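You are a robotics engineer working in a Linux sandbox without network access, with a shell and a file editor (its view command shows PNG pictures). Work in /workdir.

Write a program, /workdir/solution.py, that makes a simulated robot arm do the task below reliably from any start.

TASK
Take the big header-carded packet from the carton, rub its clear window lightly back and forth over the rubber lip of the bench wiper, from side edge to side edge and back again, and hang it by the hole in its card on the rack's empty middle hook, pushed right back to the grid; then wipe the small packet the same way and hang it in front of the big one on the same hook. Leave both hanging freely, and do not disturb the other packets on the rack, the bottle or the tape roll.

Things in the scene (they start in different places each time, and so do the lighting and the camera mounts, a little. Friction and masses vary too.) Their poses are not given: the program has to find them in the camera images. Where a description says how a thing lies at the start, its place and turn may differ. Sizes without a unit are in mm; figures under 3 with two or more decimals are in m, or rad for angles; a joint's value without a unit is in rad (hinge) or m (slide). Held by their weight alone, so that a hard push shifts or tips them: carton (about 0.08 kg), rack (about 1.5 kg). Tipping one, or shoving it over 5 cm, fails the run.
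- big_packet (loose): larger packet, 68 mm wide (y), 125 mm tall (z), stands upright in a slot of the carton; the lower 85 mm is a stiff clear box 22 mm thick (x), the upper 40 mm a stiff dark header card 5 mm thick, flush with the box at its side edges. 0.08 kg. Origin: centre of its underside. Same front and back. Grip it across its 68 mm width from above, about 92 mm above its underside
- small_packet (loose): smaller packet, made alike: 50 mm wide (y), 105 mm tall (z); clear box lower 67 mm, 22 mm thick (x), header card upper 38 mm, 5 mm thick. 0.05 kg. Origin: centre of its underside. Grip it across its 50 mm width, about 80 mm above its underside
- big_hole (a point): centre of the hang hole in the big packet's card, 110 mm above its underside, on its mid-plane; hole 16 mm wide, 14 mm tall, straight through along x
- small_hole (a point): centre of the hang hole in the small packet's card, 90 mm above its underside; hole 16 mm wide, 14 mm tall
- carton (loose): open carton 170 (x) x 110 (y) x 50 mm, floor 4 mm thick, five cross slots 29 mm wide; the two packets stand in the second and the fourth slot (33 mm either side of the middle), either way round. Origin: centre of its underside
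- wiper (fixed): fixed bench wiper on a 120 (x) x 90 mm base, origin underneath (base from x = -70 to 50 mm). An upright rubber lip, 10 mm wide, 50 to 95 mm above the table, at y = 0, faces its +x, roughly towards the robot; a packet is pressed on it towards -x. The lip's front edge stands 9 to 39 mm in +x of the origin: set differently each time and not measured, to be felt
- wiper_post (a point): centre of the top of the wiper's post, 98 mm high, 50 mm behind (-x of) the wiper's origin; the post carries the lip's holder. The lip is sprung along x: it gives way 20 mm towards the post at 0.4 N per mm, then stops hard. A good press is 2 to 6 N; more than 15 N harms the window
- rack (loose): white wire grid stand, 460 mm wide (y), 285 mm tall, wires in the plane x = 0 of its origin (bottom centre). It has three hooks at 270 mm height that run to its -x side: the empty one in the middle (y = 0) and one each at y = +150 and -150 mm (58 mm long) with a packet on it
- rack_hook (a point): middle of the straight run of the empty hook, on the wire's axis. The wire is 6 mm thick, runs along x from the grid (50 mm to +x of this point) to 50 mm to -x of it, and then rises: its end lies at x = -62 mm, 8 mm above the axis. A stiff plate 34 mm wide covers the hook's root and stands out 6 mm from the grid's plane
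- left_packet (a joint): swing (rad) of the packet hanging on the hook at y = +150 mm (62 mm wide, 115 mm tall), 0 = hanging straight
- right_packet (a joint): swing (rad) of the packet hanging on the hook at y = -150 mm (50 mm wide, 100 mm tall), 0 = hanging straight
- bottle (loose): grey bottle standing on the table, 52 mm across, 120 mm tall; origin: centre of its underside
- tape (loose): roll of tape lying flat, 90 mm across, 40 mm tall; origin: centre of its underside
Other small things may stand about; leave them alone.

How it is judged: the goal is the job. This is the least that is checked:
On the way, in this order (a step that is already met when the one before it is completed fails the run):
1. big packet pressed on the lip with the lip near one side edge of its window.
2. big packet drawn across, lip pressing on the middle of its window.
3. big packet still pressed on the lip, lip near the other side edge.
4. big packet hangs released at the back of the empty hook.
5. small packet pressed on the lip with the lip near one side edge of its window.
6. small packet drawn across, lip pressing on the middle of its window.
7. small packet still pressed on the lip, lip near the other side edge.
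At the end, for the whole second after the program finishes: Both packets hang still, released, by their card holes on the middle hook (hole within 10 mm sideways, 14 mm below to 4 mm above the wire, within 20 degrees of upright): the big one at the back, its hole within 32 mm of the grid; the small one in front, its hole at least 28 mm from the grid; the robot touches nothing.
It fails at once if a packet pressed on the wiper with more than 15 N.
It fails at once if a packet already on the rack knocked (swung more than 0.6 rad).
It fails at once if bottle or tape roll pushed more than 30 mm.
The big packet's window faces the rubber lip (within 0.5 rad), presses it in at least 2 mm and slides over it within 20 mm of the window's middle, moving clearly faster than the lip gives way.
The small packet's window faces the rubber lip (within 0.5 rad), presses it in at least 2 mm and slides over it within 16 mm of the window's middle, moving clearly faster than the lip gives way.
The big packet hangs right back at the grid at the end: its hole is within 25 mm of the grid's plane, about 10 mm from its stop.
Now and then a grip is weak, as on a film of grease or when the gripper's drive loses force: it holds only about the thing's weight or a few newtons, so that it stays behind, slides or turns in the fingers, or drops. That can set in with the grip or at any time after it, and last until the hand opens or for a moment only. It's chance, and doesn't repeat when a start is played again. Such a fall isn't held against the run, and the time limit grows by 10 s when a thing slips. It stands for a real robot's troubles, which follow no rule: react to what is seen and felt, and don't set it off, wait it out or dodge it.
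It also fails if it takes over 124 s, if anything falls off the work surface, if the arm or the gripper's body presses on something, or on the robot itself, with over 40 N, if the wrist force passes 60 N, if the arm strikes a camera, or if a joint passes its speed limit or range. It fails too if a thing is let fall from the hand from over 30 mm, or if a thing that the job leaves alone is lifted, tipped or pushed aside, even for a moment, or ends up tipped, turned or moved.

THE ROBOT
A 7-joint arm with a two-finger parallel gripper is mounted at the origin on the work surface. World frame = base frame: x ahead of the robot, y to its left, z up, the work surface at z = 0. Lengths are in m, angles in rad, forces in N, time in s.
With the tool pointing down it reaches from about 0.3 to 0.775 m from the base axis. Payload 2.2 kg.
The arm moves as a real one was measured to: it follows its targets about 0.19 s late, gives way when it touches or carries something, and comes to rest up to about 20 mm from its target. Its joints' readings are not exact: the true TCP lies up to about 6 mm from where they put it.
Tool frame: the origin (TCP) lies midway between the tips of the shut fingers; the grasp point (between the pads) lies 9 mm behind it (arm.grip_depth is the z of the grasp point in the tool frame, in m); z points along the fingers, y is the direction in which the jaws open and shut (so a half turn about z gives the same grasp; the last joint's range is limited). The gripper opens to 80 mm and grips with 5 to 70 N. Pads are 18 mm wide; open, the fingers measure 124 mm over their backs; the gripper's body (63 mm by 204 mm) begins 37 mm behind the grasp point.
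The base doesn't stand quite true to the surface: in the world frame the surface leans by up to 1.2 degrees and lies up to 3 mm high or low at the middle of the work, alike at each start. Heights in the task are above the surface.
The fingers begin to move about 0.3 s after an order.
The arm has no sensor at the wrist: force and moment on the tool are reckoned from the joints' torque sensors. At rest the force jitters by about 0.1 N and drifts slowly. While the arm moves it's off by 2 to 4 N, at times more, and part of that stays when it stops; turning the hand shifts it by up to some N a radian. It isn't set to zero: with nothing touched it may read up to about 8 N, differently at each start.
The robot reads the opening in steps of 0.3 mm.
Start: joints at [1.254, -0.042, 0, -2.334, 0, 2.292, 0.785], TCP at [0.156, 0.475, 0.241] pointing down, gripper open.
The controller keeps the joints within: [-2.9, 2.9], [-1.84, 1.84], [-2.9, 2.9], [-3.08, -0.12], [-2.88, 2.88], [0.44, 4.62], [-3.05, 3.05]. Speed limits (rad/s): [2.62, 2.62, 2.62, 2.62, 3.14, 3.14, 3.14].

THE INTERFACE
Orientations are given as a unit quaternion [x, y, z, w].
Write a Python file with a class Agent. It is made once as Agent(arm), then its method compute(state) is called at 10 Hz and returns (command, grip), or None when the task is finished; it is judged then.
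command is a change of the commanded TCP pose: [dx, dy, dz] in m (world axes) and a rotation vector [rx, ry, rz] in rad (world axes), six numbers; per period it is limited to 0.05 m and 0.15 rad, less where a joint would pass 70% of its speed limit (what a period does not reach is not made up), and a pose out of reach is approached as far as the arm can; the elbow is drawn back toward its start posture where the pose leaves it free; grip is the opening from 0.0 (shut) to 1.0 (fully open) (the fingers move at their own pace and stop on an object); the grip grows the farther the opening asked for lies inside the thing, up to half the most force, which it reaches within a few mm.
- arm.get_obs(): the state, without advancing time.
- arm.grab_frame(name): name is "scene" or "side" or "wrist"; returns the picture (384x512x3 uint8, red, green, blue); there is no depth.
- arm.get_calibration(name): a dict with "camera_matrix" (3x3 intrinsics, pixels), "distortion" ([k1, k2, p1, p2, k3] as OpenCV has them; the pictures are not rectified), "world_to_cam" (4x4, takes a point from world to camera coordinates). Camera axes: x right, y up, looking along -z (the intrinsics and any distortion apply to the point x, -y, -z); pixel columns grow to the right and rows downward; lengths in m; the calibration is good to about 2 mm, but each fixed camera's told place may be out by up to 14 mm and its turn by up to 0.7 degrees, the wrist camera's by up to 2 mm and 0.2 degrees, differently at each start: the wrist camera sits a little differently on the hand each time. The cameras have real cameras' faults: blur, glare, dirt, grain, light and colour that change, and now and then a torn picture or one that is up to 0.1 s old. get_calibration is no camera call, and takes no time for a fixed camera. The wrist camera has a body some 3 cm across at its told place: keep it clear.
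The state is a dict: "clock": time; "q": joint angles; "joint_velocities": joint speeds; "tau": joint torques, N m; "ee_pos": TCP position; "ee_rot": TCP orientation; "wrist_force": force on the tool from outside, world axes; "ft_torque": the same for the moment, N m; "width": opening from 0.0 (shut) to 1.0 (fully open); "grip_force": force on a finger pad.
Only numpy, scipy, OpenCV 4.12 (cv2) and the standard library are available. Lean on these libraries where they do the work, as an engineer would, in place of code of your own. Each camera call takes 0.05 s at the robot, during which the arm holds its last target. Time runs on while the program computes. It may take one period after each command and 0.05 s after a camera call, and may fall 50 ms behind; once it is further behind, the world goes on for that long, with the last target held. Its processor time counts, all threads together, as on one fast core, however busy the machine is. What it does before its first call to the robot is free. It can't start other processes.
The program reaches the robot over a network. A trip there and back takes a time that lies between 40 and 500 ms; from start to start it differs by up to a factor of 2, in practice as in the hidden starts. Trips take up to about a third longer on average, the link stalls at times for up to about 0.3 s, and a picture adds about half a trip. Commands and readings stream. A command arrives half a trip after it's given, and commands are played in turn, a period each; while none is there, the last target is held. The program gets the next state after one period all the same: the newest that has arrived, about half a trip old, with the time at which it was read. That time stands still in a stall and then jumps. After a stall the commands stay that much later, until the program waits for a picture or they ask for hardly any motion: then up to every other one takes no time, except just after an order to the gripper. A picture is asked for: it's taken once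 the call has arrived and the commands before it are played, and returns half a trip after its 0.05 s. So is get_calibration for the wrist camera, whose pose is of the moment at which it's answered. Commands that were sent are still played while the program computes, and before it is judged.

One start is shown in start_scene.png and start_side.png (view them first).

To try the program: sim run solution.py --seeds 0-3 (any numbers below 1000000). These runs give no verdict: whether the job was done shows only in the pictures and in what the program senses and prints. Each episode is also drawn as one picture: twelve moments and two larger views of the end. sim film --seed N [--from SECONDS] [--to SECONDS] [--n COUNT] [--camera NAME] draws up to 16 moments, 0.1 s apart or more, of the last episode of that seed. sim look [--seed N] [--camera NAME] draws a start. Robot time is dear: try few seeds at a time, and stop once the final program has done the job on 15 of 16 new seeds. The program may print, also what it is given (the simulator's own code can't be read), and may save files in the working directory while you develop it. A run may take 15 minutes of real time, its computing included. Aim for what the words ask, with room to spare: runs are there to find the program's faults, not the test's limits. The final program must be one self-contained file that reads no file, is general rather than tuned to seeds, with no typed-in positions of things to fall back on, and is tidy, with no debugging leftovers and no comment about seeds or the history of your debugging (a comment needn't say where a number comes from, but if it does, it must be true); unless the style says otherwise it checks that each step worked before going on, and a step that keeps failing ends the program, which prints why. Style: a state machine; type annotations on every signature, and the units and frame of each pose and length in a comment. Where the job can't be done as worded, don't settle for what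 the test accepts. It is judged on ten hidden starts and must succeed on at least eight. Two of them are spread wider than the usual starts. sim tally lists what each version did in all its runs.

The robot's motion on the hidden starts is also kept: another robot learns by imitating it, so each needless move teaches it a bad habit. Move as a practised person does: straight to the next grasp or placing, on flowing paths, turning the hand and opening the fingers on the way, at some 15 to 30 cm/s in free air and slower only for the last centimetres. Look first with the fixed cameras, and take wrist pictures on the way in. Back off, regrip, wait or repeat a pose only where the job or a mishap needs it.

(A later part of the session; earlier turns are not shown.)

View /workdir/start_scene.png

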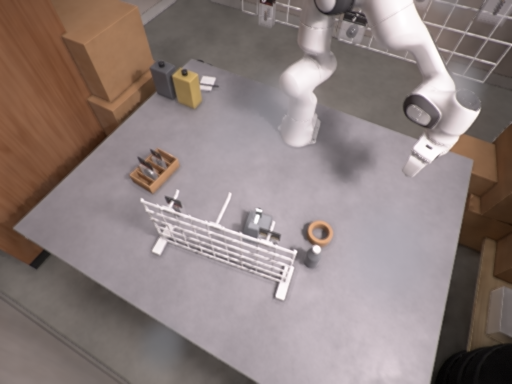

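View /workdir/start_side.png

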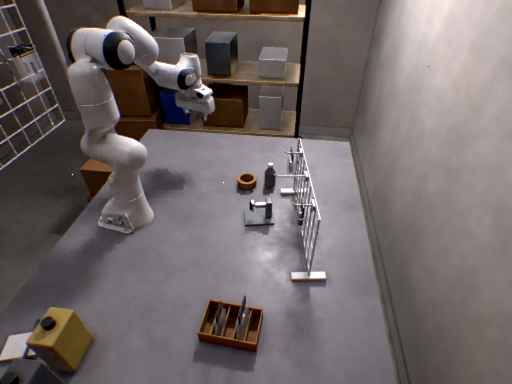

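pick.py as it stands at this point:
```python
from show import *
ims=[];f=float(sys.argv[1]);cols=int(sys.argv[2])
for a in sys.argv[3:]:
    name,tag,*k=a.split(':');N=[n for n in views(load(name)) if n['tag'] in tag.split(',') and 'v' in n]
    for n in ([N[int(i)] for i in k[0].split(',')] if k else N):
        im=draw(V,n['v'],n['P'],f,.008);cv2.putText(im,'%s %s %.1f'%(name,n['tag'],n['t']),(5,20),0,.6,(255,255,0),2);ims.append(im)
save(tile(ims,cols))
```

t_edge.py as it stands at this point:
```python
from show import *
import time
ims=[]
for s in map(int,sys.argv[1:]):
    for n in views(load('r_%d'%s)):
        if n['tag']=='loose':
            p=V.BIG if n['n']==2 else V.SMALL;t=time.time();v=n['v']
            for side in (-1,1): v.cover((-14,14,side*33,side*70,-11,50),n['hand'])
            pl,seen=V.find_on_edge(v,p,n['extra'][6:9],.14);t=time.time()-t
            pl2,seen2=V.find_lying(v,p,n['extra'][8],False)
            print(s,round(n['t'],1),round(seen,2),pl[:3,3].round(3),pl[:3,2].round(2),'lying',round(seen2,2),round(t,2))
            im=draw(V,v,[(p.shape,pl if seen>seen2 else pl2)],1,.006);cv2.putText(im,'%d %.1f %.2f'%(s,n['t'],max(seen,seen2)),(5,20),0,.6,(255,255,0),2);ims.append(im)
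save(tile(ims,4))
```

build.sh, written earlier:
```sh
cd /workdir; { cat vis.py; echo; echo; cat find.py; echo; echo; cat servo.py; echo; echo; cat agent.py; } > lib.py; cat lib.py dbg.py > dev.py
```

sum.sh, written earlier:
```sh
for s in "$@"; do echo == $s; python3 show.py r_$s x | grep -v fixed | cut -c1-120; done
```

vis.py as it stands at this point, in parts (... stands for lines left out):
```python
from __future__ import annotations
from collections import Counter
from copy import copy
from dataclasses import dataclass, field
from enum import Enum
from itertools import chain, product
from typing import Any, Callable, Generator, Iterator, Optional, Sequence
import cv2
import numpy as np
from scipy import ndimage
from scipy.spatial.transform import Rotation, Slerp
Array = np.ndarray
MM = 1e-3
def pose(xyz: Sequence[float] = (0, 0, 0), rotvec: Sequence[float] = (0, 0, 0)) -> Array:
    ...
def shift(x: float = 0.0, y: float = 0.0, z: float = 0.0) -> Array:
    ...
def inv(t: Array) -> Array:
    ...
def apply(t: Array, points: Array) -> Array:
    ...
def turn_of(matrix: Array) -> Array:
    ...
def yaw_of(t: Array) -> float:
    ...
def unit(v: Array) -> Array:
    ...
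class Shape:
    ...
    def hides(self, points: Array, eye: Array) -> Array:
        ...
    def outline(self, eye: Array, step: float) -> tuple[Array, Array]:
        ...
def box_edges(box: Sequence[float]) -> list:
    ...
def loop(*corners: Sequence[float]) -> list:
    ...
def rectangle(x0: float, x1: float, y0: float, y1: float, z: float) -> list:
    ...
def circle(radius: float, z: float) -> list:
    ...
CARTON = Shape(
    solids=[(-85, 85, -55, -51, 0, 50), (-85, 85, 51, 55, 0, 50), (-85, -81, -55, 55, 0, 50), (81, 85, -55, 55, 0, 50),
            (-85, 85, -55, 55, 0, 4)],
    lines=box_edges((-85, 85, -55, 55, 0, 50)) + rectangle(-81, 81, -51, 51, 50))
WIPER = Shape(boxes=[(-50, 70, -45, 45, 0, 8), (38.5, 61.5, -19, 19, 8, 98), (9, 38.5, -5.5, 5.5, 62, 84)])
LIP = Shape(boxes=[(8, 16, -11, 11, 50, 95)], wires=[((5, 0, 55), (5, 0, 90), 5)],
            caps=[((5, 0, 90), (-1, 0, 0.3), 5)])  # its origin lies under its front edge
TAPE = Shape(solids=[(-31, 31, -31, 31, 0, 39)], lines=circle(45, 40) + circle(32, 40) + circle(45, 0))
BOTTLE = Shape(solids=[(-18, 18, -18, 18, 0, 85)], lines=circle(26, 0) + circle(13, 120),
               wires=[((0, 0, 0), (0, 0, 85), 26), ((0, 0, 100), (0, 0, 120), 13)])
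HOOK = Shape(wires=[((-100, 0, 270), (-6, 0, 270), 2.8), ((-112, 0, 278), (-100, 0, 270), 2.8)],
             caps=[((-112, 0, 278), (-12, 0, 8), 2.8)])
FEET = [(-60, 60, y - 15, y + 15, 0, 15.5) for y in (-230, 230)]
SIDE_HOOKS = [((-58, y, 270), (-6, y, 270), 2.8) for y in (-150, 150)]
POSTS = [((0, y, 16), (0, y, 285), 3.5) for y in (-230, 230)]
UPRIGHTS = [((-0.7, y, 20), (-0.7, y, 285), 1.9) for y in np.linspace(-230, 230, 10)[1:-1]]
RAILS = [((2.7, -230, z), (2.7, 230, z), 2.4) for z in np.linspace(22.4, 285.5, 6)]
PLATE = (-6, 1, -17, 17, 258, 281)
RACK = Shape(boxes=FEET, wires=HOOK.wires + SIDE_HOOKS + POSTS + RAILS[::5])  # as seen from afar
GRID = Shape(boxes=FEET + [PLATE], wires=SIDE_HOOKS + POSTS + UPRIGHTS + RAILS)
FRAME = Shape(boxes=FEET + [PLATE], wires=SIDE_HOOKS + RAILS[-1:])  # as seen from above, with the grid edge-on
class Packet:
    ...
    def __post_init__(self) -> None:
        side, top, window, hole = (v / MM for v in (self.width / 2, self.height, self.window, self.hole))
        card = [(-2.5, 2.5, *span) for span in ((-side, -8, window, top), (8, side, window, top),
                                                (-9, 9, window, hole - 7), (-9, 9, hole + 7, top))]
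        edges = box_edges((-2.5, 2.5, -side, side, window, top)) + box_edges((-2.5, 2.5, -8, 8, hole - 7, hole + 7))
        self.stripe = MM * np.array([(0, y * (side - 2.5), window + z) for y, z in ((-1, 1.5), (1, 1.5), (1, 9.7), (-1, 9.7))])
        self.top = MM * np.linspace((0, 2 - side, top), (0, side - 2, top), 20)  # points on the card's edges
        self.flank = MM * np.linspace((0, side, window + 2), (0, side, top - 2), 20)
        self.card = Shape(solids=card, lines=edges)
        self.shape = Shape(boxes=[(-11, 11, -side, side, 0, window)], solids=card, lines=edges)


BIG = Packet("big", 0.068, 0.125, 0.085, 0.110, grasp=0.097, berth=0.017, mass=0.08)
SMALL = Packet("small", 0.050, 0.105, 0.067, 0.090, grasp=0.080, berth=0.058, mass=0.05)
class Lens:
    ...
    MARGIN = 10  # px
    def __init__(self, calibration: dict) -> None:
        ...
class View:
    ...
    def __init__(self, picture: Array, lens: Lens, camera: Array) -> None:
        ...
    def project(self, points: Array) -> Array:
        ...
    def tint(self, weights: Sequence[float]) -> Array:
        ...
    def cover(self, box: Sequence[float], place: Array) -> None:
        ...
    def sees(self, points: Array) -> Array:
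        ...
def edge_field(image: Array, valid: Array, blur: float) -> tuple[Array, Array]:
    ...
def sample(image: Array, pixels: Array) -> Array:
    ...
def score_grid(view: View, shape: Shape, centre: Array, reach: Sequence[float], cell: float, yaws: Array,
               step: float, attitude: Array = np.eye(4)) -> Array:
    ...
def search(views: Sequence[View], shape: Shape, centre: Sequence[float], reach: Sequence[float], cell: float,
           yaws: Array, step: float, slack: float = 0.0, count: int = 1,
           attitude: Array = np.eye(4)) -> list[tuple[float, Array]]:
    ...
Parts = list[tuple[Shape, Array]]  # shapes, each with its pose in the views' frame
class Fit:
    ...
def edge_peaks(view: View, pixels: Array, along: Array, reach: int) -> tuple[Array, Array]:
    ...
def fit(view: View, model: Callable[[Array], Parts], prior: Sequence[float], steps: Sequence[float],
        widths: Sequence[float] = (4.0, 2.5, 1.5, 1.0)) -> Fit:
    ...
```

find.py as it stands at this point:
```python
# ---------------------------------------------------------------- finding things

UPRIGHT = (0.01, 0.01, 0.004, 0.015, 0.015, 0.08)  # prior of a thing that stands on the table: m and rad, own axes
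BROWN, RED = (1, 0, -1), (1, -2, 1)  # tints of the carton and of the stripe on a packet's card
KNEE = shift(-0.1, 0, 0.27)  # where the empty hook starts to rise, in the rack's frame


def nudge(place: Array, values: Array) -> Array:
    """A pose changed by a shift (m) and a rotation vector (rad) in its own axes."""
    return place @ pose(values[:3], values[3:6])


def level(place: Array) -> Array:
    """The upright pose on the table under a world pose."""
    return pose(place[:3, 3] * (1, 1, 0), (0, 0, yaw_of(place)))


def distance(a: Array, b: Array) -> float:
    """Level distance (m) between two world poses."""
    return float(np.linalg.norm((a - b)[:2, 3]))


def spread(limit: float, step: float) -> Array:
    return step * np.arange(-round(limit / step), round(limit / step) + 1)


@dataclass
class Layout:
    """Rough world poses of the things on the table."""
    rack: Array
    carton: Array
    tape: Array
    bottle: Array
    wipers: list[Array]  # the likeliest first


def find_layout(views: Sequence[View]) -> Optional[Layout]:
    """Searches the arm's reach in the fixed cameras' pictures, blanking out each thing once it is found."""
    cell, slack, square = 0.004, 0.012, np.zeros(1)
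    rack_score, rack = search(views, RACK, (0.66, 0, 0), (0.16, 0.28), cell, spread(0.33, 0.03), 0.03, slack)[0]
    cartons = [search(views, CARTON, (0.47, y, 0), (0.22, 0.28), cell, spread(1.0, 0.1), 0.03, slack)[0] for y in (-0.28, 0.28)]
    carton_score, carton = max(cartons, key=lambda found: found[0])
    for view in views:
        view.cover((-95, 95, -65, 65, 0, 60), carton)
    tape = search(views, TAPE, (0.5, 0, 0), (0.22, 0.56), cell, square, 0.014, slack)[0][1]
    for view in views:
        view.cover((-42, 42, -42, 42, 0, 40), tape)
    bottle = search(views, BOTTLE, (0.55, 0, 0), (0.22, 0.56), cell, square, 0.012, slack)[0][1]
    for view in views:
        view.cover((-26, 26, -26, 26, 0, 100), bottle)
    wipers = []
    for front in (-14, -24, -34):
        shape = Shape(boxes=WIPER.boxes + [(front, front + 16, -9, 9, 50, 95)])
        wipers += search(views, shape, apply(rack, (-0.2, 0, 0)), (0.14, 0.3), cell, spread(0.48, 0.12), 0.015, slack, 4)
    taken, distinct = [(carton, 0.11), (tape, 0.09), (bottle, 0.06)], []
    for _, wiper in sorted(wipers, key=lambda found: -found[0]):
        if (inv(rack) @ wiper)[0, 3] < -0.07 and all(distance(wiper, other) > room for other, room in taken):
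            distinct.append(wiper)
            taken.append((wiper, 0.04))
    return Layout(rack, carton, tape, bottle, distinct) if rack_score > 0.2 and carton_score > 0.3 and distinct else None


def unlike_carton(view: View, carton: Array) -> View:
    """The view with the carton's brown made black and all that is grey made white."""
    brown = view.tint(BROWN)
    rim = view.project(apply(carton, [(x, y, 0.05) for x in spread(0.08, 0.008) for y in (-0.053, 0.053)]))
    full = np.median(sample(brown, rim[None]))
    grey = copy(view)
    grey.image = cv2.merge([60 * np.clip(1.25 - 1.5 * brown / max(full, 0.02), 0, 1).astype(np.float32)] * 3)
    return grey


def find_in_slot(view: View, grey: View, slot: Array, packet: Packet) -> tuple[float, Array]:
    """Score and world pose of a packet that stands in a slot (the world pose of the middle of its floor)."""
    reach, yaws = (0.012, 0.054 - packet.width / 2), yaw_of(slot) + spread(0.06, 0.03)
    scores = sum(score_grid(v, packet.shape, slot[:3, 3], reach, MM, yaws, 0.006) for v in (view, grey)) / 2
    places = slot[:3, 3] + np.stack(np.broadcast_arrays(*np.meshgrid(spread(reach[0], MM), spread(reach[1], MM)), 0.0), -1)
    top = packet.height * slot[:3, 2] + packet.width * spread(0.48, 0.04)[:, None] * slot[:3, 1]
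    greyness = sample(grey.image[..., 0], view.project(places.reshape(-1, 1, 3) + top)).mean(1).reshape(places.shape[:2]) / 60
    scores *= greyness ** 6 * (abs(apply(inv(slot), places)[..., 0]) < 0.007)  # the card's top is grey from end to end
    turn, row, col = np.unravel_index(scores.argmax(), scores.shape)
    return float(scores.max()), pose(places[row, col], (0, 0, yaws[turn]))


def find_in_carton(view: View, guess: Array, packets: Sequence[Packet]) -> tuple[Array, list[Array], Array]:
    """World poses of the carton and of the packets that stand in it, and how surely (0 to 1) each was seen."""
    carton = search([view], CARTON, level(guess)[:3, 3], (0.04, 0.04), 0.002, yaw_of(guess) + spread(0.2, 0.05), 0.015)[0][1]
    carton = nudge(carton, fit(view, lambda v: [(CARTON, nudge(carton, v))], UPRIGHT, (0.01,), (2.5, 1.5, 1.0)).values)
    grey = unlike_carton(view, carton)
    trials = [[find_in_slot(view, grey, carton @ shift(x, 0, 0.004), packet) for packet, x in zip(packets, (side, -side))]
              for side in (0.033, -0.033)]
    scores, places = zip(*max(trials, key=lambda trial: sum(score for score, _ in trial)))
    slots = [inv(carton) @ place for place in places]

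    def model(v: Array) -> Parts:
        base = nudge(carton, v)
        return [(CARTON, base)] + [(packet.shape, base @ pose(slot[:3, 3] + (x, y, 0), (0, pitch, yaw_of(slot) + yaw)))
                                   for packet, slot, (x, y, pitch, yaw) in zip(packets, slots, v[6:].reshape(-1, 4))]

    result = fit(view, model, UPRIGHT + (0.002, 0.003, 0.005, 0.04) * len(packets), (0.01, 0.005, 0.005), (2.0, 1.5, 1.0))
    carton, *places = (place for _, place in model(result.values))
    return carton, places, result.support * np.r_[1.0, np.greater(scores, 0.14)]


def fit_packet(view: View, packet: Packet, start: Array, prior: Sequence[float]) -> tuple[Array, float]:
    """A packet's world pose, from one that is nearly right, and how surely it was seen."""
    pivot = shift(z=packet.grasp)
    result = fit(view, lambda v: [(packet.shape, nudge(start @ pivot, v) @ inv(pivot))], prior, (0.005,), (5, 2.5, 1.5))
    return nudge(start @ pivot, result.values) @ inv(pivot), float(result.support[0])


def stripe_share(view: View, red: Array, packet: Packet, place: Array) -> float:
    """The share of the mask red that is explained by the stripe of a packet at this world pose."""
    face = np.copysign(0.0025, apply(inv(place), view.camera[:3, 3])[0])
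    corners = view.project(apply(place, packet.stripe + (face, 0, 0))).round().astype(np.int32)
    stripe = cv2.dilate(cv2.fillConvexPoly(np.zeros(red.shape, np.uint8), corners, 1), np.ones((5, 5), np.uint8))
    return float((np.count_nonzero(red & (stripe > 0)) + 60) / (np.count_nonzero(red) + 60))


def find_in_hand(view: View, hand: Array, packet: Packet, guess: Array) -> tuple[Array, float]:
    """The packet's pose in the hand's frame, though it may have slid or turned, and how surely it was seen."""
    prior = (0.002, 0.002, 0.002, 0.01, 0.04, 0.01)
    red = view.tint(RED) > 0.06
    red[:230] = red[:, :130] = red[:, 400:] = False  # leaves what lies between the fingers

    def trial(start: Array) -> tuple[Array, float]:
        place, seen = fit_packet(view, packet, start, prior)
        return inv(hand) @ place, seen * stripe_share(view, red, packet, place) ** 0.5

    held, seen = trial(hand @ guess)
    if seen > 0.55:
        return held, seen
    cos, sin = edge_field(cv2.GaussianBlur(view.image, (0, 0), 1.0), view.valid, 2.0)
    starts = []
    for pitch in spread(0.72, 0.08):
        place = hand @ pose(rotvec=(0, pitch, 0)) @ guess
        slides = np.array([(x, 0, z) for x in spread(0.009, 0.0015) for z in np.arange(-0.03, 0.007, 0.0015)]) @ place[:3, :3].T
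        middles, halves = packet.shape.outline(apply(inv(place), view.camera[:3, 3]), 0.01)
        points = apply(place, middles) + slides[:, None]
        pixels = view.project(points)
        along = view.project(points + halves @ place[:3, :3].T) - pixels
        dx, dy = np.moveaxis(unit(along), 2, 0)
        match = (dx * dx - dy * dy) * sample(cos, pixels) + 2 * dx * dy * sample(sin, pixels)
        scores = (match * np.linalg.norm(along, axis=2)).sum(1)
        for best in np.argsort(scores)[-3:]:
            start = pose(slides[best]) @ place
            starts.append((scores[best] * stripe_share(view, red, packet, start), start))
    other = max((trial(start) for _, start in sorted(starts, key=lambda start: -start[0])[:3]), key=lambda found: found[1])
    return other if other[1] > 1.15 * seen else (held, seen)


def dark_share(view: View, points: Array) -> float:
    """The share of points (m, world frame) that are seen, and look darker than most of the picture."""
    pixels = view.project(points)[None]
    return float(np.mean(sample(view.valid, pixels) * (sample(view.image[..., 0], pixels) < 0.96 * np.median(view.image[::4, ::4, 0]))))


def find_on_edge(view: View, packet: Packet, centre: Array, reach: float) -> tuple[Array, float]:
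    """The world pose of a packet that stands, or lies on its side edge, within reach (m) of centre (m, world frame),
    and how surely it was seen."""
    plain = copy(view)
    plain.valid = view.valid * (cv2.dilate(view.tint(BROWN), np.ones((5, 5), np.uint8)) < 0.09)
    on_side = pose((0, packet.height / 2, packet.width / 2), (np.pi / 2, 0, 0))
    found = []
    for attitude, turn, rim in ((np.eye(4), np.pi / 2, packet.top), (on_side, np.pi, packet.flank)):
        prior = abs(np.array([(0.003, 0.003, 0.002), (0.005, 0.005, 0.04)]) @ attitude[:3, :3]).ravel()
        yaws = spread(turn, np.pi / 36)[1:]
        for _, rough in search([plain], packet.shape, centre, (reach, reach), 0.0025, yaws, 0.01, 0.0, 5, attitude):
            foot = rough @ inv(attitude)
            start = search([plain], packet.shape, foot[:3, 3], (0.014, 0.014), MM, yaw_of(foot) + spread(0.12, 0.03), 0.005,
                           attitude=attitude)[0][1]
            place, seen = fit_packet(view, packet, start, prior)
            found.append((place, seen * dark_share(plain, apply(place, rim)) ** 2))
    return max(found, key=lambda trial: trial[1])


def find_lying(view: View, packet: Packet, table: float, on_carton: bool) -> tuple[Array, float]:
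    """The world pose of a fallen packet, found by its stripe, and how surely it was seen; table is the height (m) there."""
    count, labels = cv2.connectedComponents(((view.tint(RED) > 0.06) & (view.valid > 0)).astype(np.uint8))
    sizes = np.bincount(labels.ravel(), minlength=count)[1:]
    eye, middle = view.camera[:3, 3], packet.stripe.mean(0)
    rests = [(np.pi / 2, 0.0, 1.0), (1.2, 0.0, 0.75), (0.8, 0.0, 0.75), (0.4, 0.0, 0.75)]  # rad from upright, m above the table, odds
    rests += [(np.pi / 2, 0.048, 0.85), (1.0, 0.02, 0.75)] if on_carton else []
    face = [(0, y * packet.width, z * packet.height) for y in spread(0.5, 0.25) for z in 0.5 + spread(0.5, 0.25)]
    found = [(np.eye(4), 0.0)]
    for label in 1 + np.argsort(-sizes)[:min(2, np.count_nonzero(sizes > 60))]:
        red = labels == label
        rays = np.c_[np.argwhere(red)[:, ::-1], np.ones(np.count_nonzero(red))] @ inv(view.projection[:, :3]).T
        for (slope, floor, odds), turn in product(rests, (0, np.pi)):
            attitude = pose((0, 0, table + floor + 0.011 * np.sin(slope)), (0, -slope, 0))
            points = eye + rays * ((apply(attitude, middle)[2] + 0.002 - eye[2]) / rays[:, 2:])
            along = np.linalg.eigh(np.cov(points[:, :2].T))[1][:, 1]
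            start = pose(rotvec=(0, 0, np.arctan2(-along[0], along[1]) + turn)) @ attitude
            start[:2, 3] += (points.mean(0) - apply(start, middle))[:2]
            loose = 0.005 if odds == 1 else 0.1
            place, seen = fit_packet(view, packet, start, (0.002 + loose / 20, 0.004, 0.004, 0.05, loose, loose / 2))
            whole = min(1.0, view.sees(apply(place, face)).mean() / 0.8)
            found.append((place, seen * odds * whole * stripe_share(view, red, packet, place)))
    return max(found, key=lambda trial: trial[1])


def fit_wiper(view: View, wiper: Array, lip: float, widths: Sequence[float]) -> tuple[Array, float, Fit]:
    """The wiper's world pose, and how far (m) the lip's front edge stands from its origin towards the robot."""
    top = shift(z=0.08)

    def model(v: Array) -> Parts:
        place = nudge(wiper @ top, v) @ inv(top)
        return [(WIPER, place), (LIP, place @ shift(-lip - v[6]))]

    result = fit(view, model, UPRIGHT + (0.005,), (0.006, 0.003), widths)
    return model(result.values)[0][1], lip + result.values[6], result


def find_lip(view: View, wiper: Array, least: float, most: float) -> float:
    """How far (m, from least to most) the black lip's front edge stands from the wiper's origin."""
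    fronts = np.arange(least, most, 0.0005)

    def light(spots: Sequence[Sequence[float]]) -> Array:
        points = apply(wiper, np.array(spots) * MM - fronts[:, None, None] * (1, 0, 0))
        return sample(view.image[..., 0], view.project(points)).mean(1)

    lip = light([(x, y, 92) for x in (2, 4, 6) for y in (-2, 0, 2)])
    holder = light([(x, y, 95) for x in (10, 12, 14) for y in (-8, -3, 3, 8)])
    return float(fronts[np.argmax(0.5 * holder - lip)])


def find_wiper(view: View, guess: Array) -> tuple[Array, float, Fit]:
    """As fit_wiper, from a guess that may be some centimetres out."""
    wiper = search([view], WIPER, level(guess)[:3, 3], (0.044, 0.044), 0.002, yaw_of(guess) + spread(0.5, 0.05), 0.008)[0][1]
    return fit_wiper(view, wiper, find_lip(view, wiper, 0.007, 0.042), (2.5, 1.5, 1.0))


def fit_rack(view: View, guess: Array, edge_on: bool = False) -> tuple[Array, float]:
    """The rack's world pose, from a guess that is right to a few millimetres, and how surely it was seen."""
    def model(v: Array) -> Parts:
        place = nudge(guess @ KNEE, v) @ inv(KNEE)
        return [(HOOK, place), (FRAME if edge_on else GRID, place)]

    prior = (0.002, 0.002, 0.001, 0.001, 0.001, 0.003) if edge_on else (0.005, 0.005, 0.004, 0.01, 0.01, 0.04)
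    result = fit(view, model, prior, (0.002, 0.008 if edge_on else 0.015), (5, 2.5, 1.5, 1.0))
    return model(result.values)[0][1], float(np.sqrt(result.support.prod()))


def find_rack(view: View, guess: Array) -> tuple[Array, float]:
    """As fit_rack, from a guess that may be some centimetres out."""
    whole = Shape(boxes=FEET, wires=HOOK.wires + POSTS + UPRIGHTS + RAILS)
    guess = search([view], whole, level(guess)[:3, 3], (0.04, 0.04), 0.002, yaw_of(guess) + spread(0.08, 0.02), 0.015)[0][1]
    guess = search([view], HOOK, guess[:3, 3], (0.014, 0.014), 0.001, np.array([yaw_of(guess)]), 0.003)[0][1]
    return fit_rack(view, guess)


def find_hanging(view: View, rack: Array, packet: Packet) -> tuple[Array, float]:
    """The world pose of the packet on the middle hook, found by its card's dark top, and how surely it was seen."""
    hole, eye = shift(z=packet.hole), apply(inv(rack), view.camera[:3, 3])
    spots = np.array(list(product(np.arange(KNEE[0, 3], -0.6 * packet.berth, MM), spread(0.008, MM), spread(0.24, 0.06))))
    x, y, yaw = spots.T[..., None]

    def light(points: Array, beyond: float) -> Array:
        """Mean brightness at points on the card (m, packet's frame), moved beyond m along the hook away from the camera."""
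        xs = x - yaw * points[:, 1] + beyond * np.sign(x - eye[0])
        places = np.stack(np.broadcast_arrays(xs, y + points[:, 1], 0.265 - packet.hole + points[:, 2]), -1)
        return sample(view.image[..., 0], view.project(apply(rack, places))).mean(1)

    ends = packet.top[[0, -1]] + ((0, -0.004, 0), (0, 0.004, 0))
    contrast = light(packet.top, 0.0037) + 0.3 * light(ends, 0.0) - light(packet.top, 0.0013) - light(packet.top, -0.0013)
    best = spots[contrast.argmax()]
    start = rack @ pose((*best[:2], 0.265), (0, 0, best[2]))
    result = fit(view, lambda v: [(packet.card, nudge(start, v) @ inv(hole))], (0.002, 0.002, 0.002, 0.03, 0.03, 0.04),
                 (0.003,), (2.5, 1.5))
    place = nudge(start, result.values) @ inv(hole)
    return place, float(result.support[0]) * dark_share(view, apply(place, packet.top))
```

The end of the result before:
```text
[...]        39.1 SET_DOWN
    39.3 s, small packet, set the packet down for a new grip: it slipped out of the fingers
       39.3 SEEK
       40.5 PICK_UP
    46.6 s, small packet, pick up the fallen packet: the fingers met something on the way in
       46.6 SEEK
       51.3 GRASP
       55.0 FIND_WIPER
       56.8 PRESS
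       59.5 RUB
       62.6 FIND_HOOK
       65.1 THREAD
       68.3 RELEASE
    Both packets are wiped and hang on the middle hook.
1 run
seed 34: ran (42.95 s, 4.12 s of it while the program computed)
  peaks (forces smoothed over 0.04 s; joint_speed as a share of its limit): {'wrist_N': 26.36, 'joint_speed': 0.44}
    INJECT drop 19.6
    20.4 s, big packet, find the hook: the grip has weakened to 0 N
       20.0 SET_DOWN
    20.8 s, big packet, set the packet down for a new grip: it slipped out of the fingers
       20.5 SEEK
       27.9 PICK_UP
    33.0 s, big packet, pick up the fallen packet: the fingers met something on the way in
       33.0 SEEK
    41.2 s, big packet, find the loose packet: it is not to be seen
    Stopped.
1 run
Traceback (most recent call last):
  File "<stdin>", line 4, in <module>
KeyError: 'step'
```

```bash
cd /workdir && python3 - <<'E'
import pickle,numpy as np
for s in (2,13,14,22,25,28,31,33):
    d=pickle.load(open(f'/workdir/data/r_{s}.pkl','rb'))
    F=np.array([l['st']['wrist_force'] for l in d['log']]);n=np.linalg.norm(F-F[0],axis=1);st=np.array([l['step'] for l in d['log']])
    print(s,F[0].round(1),{str(k):float(round(n[st==k].max(),1)) for k in dict.fromkeys(st)})
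E
sh sum.sh 32 34 | grep -e == -e loose -e plan -e grasped; python3 pick.py 1 4 r_32:loose r_34:loose;  sim film --seed 32 --from 38.5 --to 50 --n 16 --camera wrist; sim film --seed 34 --from 19.8 --to 35 --n 16 --camera wrist
```

View /workdir/m.png

View /workdir/pics/part_13_32.png

View /workdir/pics/part_14_34.png

```text
2 [ 0.   0.1 -1.6] {'SURVEY': 0.0, 'LOCATE': 3.9, 'GRASP': 3.8, 'FIND_WIPER': 4.4, 'PRESS': 4.9, 'RUB': 7.8, 'FIND_HOOK': 5.9, 'THREAD': 3.9, 'RELEASE': 5.9}
13 [-1.8  2.6  0.7] {'SURVEY': 0.0, 'LOCATE': 5.9, 'GRASP': 5.6, 'FIND_WIPER': 6.0, 'PRESS': 4.6, 'RUB': 5.9, 'FIND_HOOK': 4.7, 'THREAD': 5.3, 'RELEASE': 5.0}
== 32
  9.4 grasped  [257.2   0.6  -1.1  -1.1  -1.2   2.8   2.1]
 36.9 grasped  [261.1   0.7  -0.6   0.2   1.9  -1.2   1.7]
 41.0 loose sup [0.49] [ 490.9 -190.9   23.   -19.9  999.8    0.1  493.6 -138.3   -2.5]
 41.0 plan  [106.9 106.9   8.3   5.9   0. ]
 49.9 loose sup [0.74] [ 492.1 -119.5   -1.7    1.6   -0.4 1000.   490.9 -190.9   -2.5]
 51.7 loose sup [0.67] [ 491.6 -119.7   -2.2    3.2   -0.9 1000.   492.2 -119.5   -2.5]
 55.0 grasped  [257.2   1.2  -0.5  -0.6  -1.8   2.8  -0.9]
== 34
  8.7 grasped  [177.4   0.5  -1.   -1.7  -0.2   2.6   0.8]
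 22.3 loose sup [0.32] [ 533.5   -3.1   -1.3    1.2    1.1 1000.   542.8  -29.1   -1.6]
 24.1 loose sup [0.24] [426.4  35.5  31.3 996.  -89.5  -1.3 442.8 -29.1  -2.1]
 26.3 loose sup [0.43] [ 558.2  108.8   31.8  311.3 -950.3    0.4  542.8  140.9   -1.3]
 28.2 loose sup [0.43] [420.5   9.4  32.2 993.1 117.6   0.4 584.7  28.1  -1.2]
 28.2 plan  [259.2 259.2  49.9  36.4  37. ]
 34.9 loose sup [0.28] [375.8  34.5  32.2 995.5 -95.   -0.  420.5   9.4  -2.2]
 36.5 loose sup [0.32] [362.1  19.   30.9 994.8 102.1   0.2 320.5   9.4  -2.7]
 38.5 loose sup [0.28] [433.1 161.8  31.4  45.5 999.    0.3 420.5 179.4  -1.9]
 41.2 loose sup [0.23] [ 374.6 -240.9   31.8  985.5  169.6    0.1  420.5 -160.6   -2.5]
picture: /workdir/pics/part_13_32.png
picture: /workdir/pics/part_14_34.png
Traceback (most recent call last):
  File "<stdin>", line 4, in <module>
KeyError: 'step'
```

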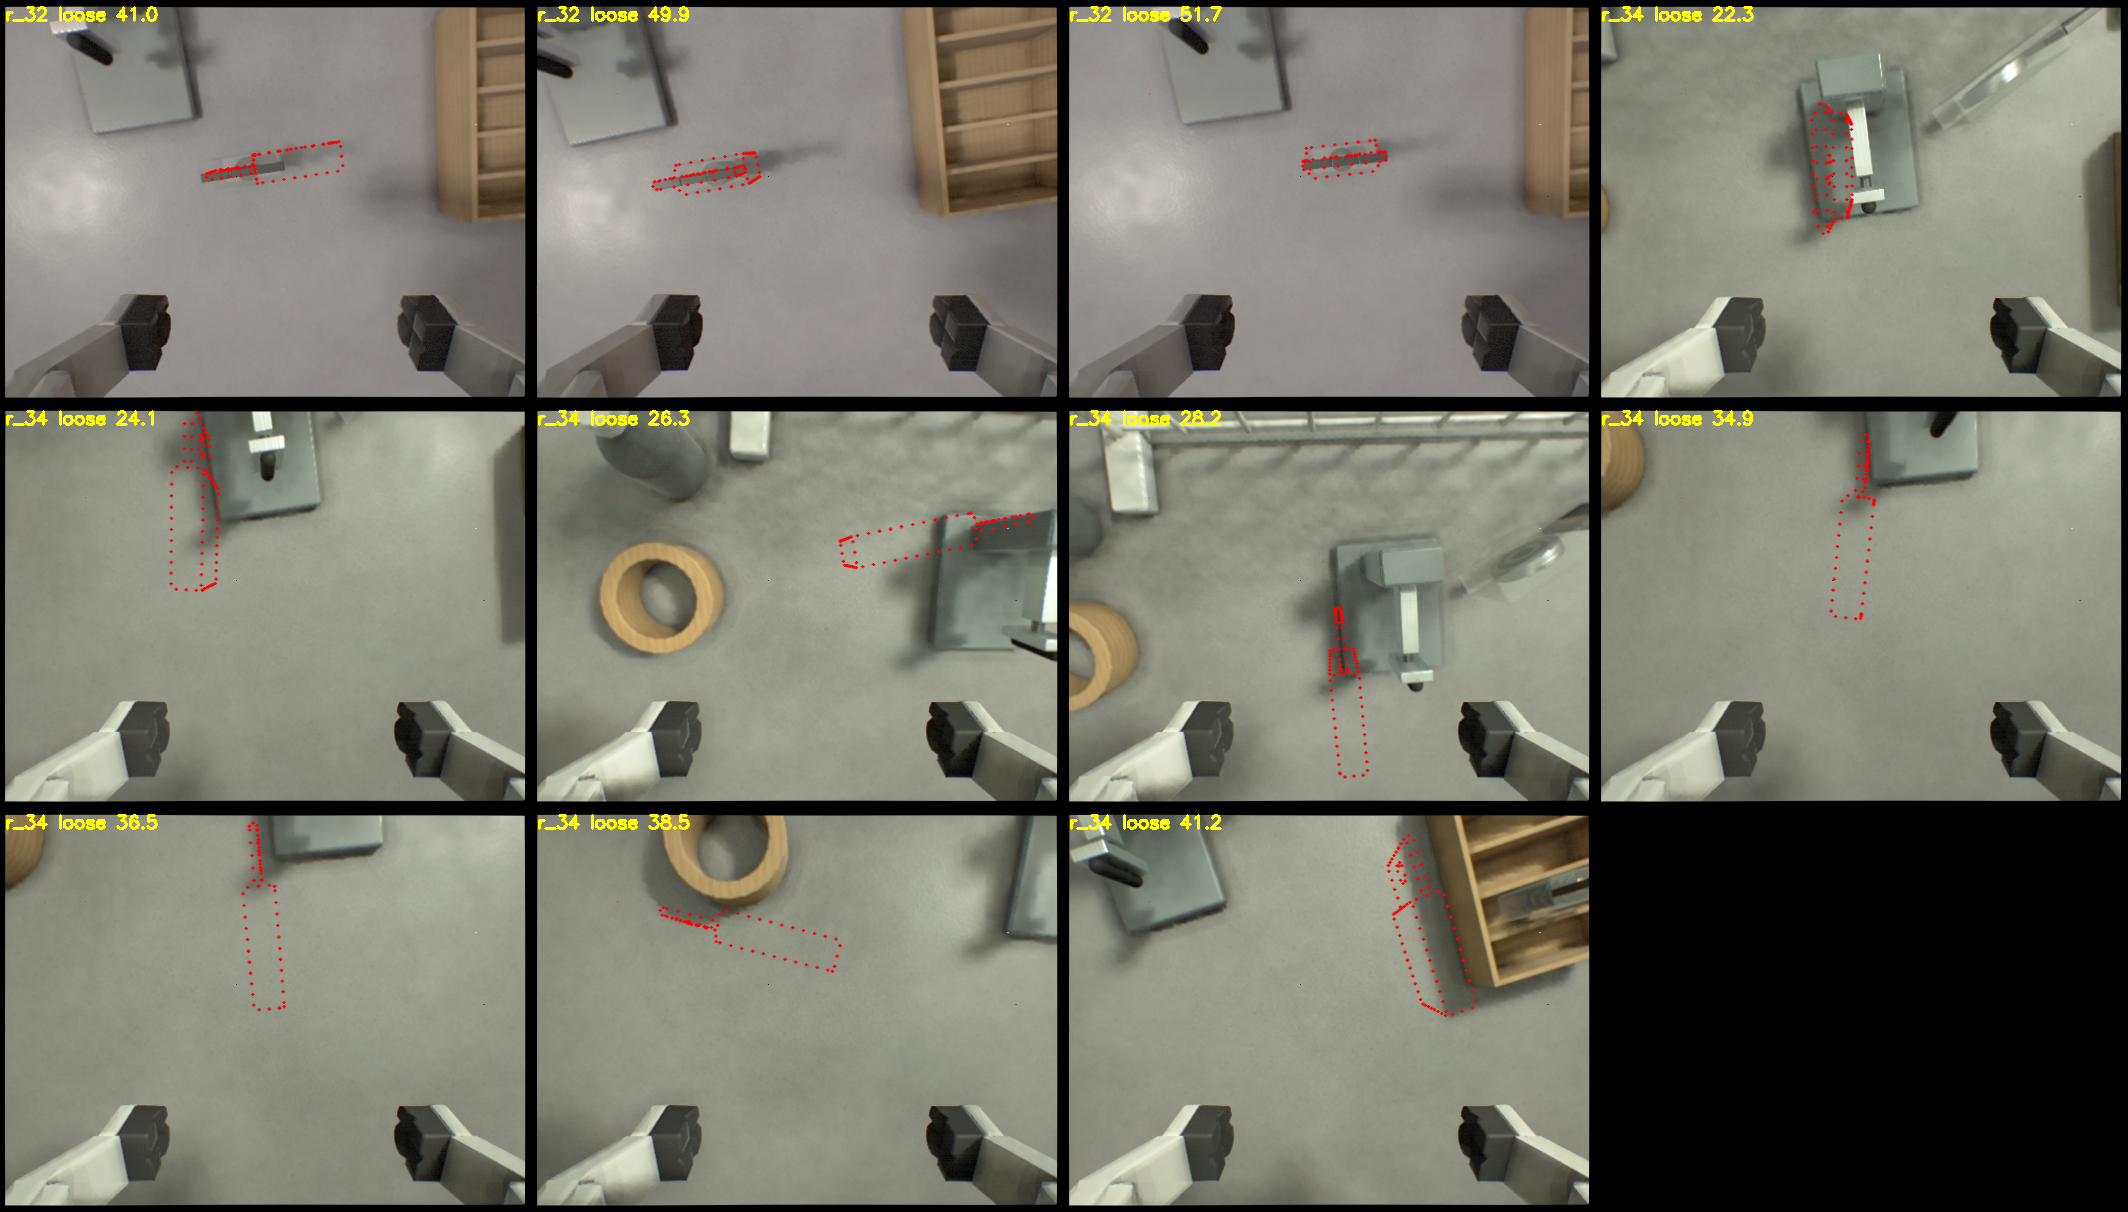

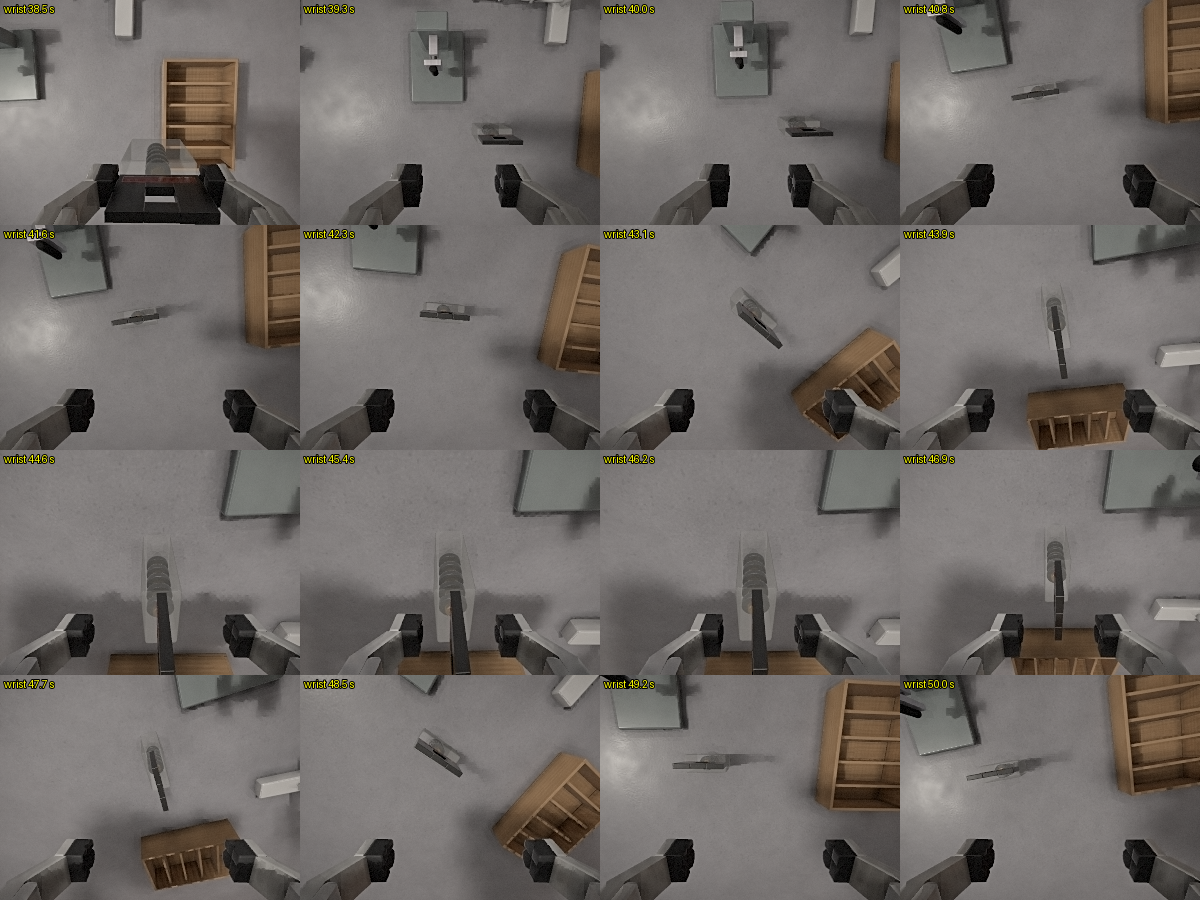

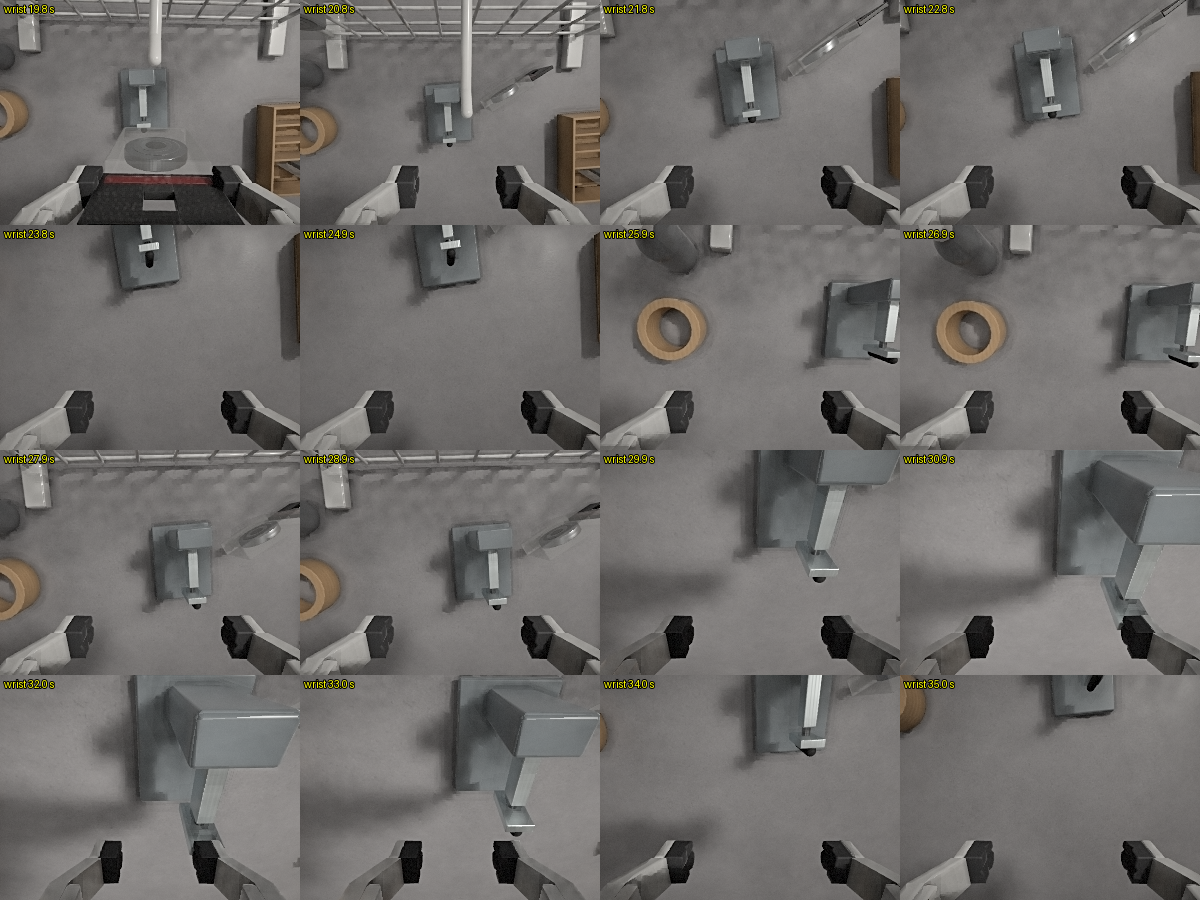

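```bash
cd /workdir && cp data/r_32.pkl data/r_132.pkl && cp data/r_34.pkl data/r_134.pkl && cp data/r_33.pkl data/r_133.pkl; python3 - <<'E'
import os;os.chdir('/workdir')
def rep(a,b,n=1):
    global s
    assert s.count(a)>=1,a
    s=s.replace(a,b) if n==0 else s.replace(a,b,n)
s=open('vis.py').read()
rep('''        self.shape = Shape(boxes=[(-11, 11, -side, side, 0, window)], solids=card, lines=edges)''','''        self.box = Shape(boxes=[(-11, 11, -side, side, 0, window)])
        self.shape = Shape(boxes=self.box.boxes, solids=card, lines=edges)''')
open('vis.py','w').write(s)
s=open('find.py').read()
rep('''            place, seen = fit_packet(view, packet, start, prior)
            found.append((place, seen * dark_share(plain, apply(place, rim)) ** 2))''','''            result = fit(view, lambda v: [(part, nudge(start, v)) for part in (packet.box, packet.card)], prior, (0.005, 0.005), (3, 1.5))
            place = nudge(start, result.values)
            print('    ', place[:3,3].round(3), place[:3,2].round(1), result.support.round(2), round(dark_share(plain, apply(place, rim)),2)) if result.support.prod()>.1 else 0 #DBG
            found.append((place, float(np.sqrt(result.support.prod())) * dark_share(plain, apply(place, rim))))''')
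open('find.py','w').write(s)
E
sh build.sh; python3 t_edge.py 132 133 134; cat t8.py | head -20
```

```text
     [ 0.496 -0.128 -0.003] [ 0. -0.  1.] [0.34 0.41] 0.95
     [ 0.491 -0.137 -0.003] [0. 0. 1.] [0.3  0.67] 0.95
     [ 0.491 -0.191  0.023] [-0.  1.  0.] [0.34 0.74] 1.0
     [ 0.491 -0.191  0.023] [-0.  1.  0.] [0.33 0.72] 1.0
     [ 0.491 -0.213  0.023] [-0.  1.  0.] [0.25 0.72] 1.0
     [ 0.49  -0.191  0.023] [-0.  1.  0.] [0.35 0.72] 1.0
132 41.0 0.5 [ 0.49  -0.191  0.023] [-0.01  1.    0.  ] lying 0.0 0.29
     [ 0.492 -0.128 -0.002] [ 0. -0.  1.] [0.43 0.84] 1.0
     [ 0.492 -0.119 -0.002] [0. 0. 1.] [0.45 0.91] 1.0
     [ 0.492 -0.14  -0.003] [ 0. -0.  1.] [0.36 0.73] 1.0
     [ 0.49  -0.177  0.022] [0. 1. 0.] [0.41 0.76] 1.0
     [ 0.49  -0.177  0.022] [0. 1. 0.] [0.41 0.76] 1.0
     [ 0.502 -0.208  0.023] [-0.1  1.   0. ] [0.25 0.74] 0.85
     [ 0.489 -0.192  0.022] [ 0.  1. -0.] [0.32 0.75] 1.0
132 49.9 0.64 [ 0.492 -0.119 -0.002] [0. 0. 1.] lying 0.0 0.28
     [ 0.492 -0.12  -0.002] [ 0. -0.  1.] [0.3  0.93] 1.0
     [ 0.492 -0.12  -0.002] [ 0. -0.  1.] [0.29 0.93] 1.0
     [ 0.491 -0.199  0.023] [-0.  1.  0.] [0.18 0.76] 1.0
132 51.7 0.53 [ 0.492 -0.12  -0.002] [ 0. -0.  1.] lying 0.0 0.28
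     [ 0.482  0.002 -0.002] [ 0. -0.  1.] [0.48 0.94] 1.0
     [ 0.482  0.002 -0.002] [ 0. -0.  1.] [0.45 0.98] 1.0
     [ 0.484  0.007 -0.002] [ 0. -0.  1.] [0.43 0.88] 1.0
     [ 0.486  0.014 -0.001] [ 0. -0.  1.] [0.33 0.85] 1.0
     [0.494 0.081 0.033] [-0.2 -1.   0. ] [0.37 0.67] 0.0
     [0.498 0.11  0.033] [-0.2 -1.   0. ] [0.32 0.63] 0.0
     [ 0.468 -0.056  0.033] [ 0.3  1.  -0. ] [0.36 0.64] 1.0
     [0.5   0.117 0.033] [-0.2 -1.   0. ] [0.34 0.64] 0.0
133 25.8 0.67 [ 0.482  0.002 -0.002] [ 0. -0.  1.] lying 0.0 0.3
     [ 0.589 -0.121 -0.002] [0. 0. 1.] [0.5  0.32] 0.05
     [ 0.596 -0.118 -0.001] [ 0. -0.  1.] [0.18 0.57] 0.5
     [ 0.581 -0.1   -0.001] [ 0. -0.  1.] [0.35 0.47] 0.15
     [ 0.557 -0.082  0.031] [ 0.6 -0.8  0. ] [0.41 0.58] 0.4
     [ 0.569 -0.094  0.03 ] [ 0.6 -0.8 -0. ] [0.65 0.62] 0.0
     [ 0.651 -0.224  0.03 ] [-0.5  0.9 -0. ] [0.34 0.6 ] 0.4
     [ 0.652 -0.196  0.031] [-0.6  0.8 -0. ] [0.26 0.62] 0.0
     [ 0.565 -0.069  0.032] [ 0.5 -0.9 -0. ] [0.26 0.67] 0.55
134 22.3 0.32 [ 0.534 -0.003 -0.001] [0. 0. 1.] lying 0.0 0.32
134 24.1 0.24 [0.427 0.035 0.032] [ 1.   -0.08 -0.  ] lying 0.0 0.31
     [0.556 0.108 0.032] [ 0.3 -0.9 -0. ] [0.19 0.72] 1.0
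     [0.546 0.064 0.033] [ 0.5 -0.9 -0. ] [0.23 0.49] 0.45
134 26.3 0.36 [0.556 0.108 0.032] [ 0.33 -0.94 -0.  ] lying 0.0 0.32
     [ 0.564  0.023 -0.001] [-0.  0.  1.] [0.21 0.47] 0.95
     [0.633 0.014 0.032] [-1.  0. -0.] [0.27 0.39] 1.0
     [0.457 0.014 0.032] [ 1.   0.1 -0. ] [0.23 0.51] 1.0
134 28.2 0.34 [0.457 0.014 0.032] [ 0.99  0.12 -0.  ] lying 0.0 0.32
134 34.9 0.22 [ 0.46  -0.006 -0.003] [0. 0. 1.] lying 0.0 0.31
134 36.5 0.11 [0.381 0.012 0.031] [ 1.    0.03 -0.  ] lying 0.0 0.33
134 38.5 0.19 [0.434 0.165 0.032] [ 0.04  1.   -0.  ] lying 0.0 0.32
134 41.2 0.24 [ 0.375 -0.241  0.032] [0.99 0.17 0.  ] lying 0.0 0.31
from show import *
import time
ims=[]
for name in sys.argv[1:]:
    d=load(name)
    for n in [n for n in views(d) if n['tag']=='loose'][:8]:
        v=n['v'];p=[V.SMALL,V.BIG][n['n']-1];c=n['extra'][6:9];t=time.time();hand=v.camera@V.inv(d['mount'])
        for s in (-1,1): v.cover((-14,14,s*34,s*70,-11,50),hand)
        a,sa=V.find_lying(v,p,c[2],True);t1=time.time();b,sb=V.find_standing(v,p,c,.14)
        print(name,'%.1f lying %.2f stand %.2f  t %.2f %.2f'%(n['t'],sa,sb,t1-t,time.time()-t1),a[:3,3],a[:3,2])
        ims.append(draw(V,v,[(p.shape,a if sa>sb else b)],.9,.008))
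save(tile(ims,4))
```

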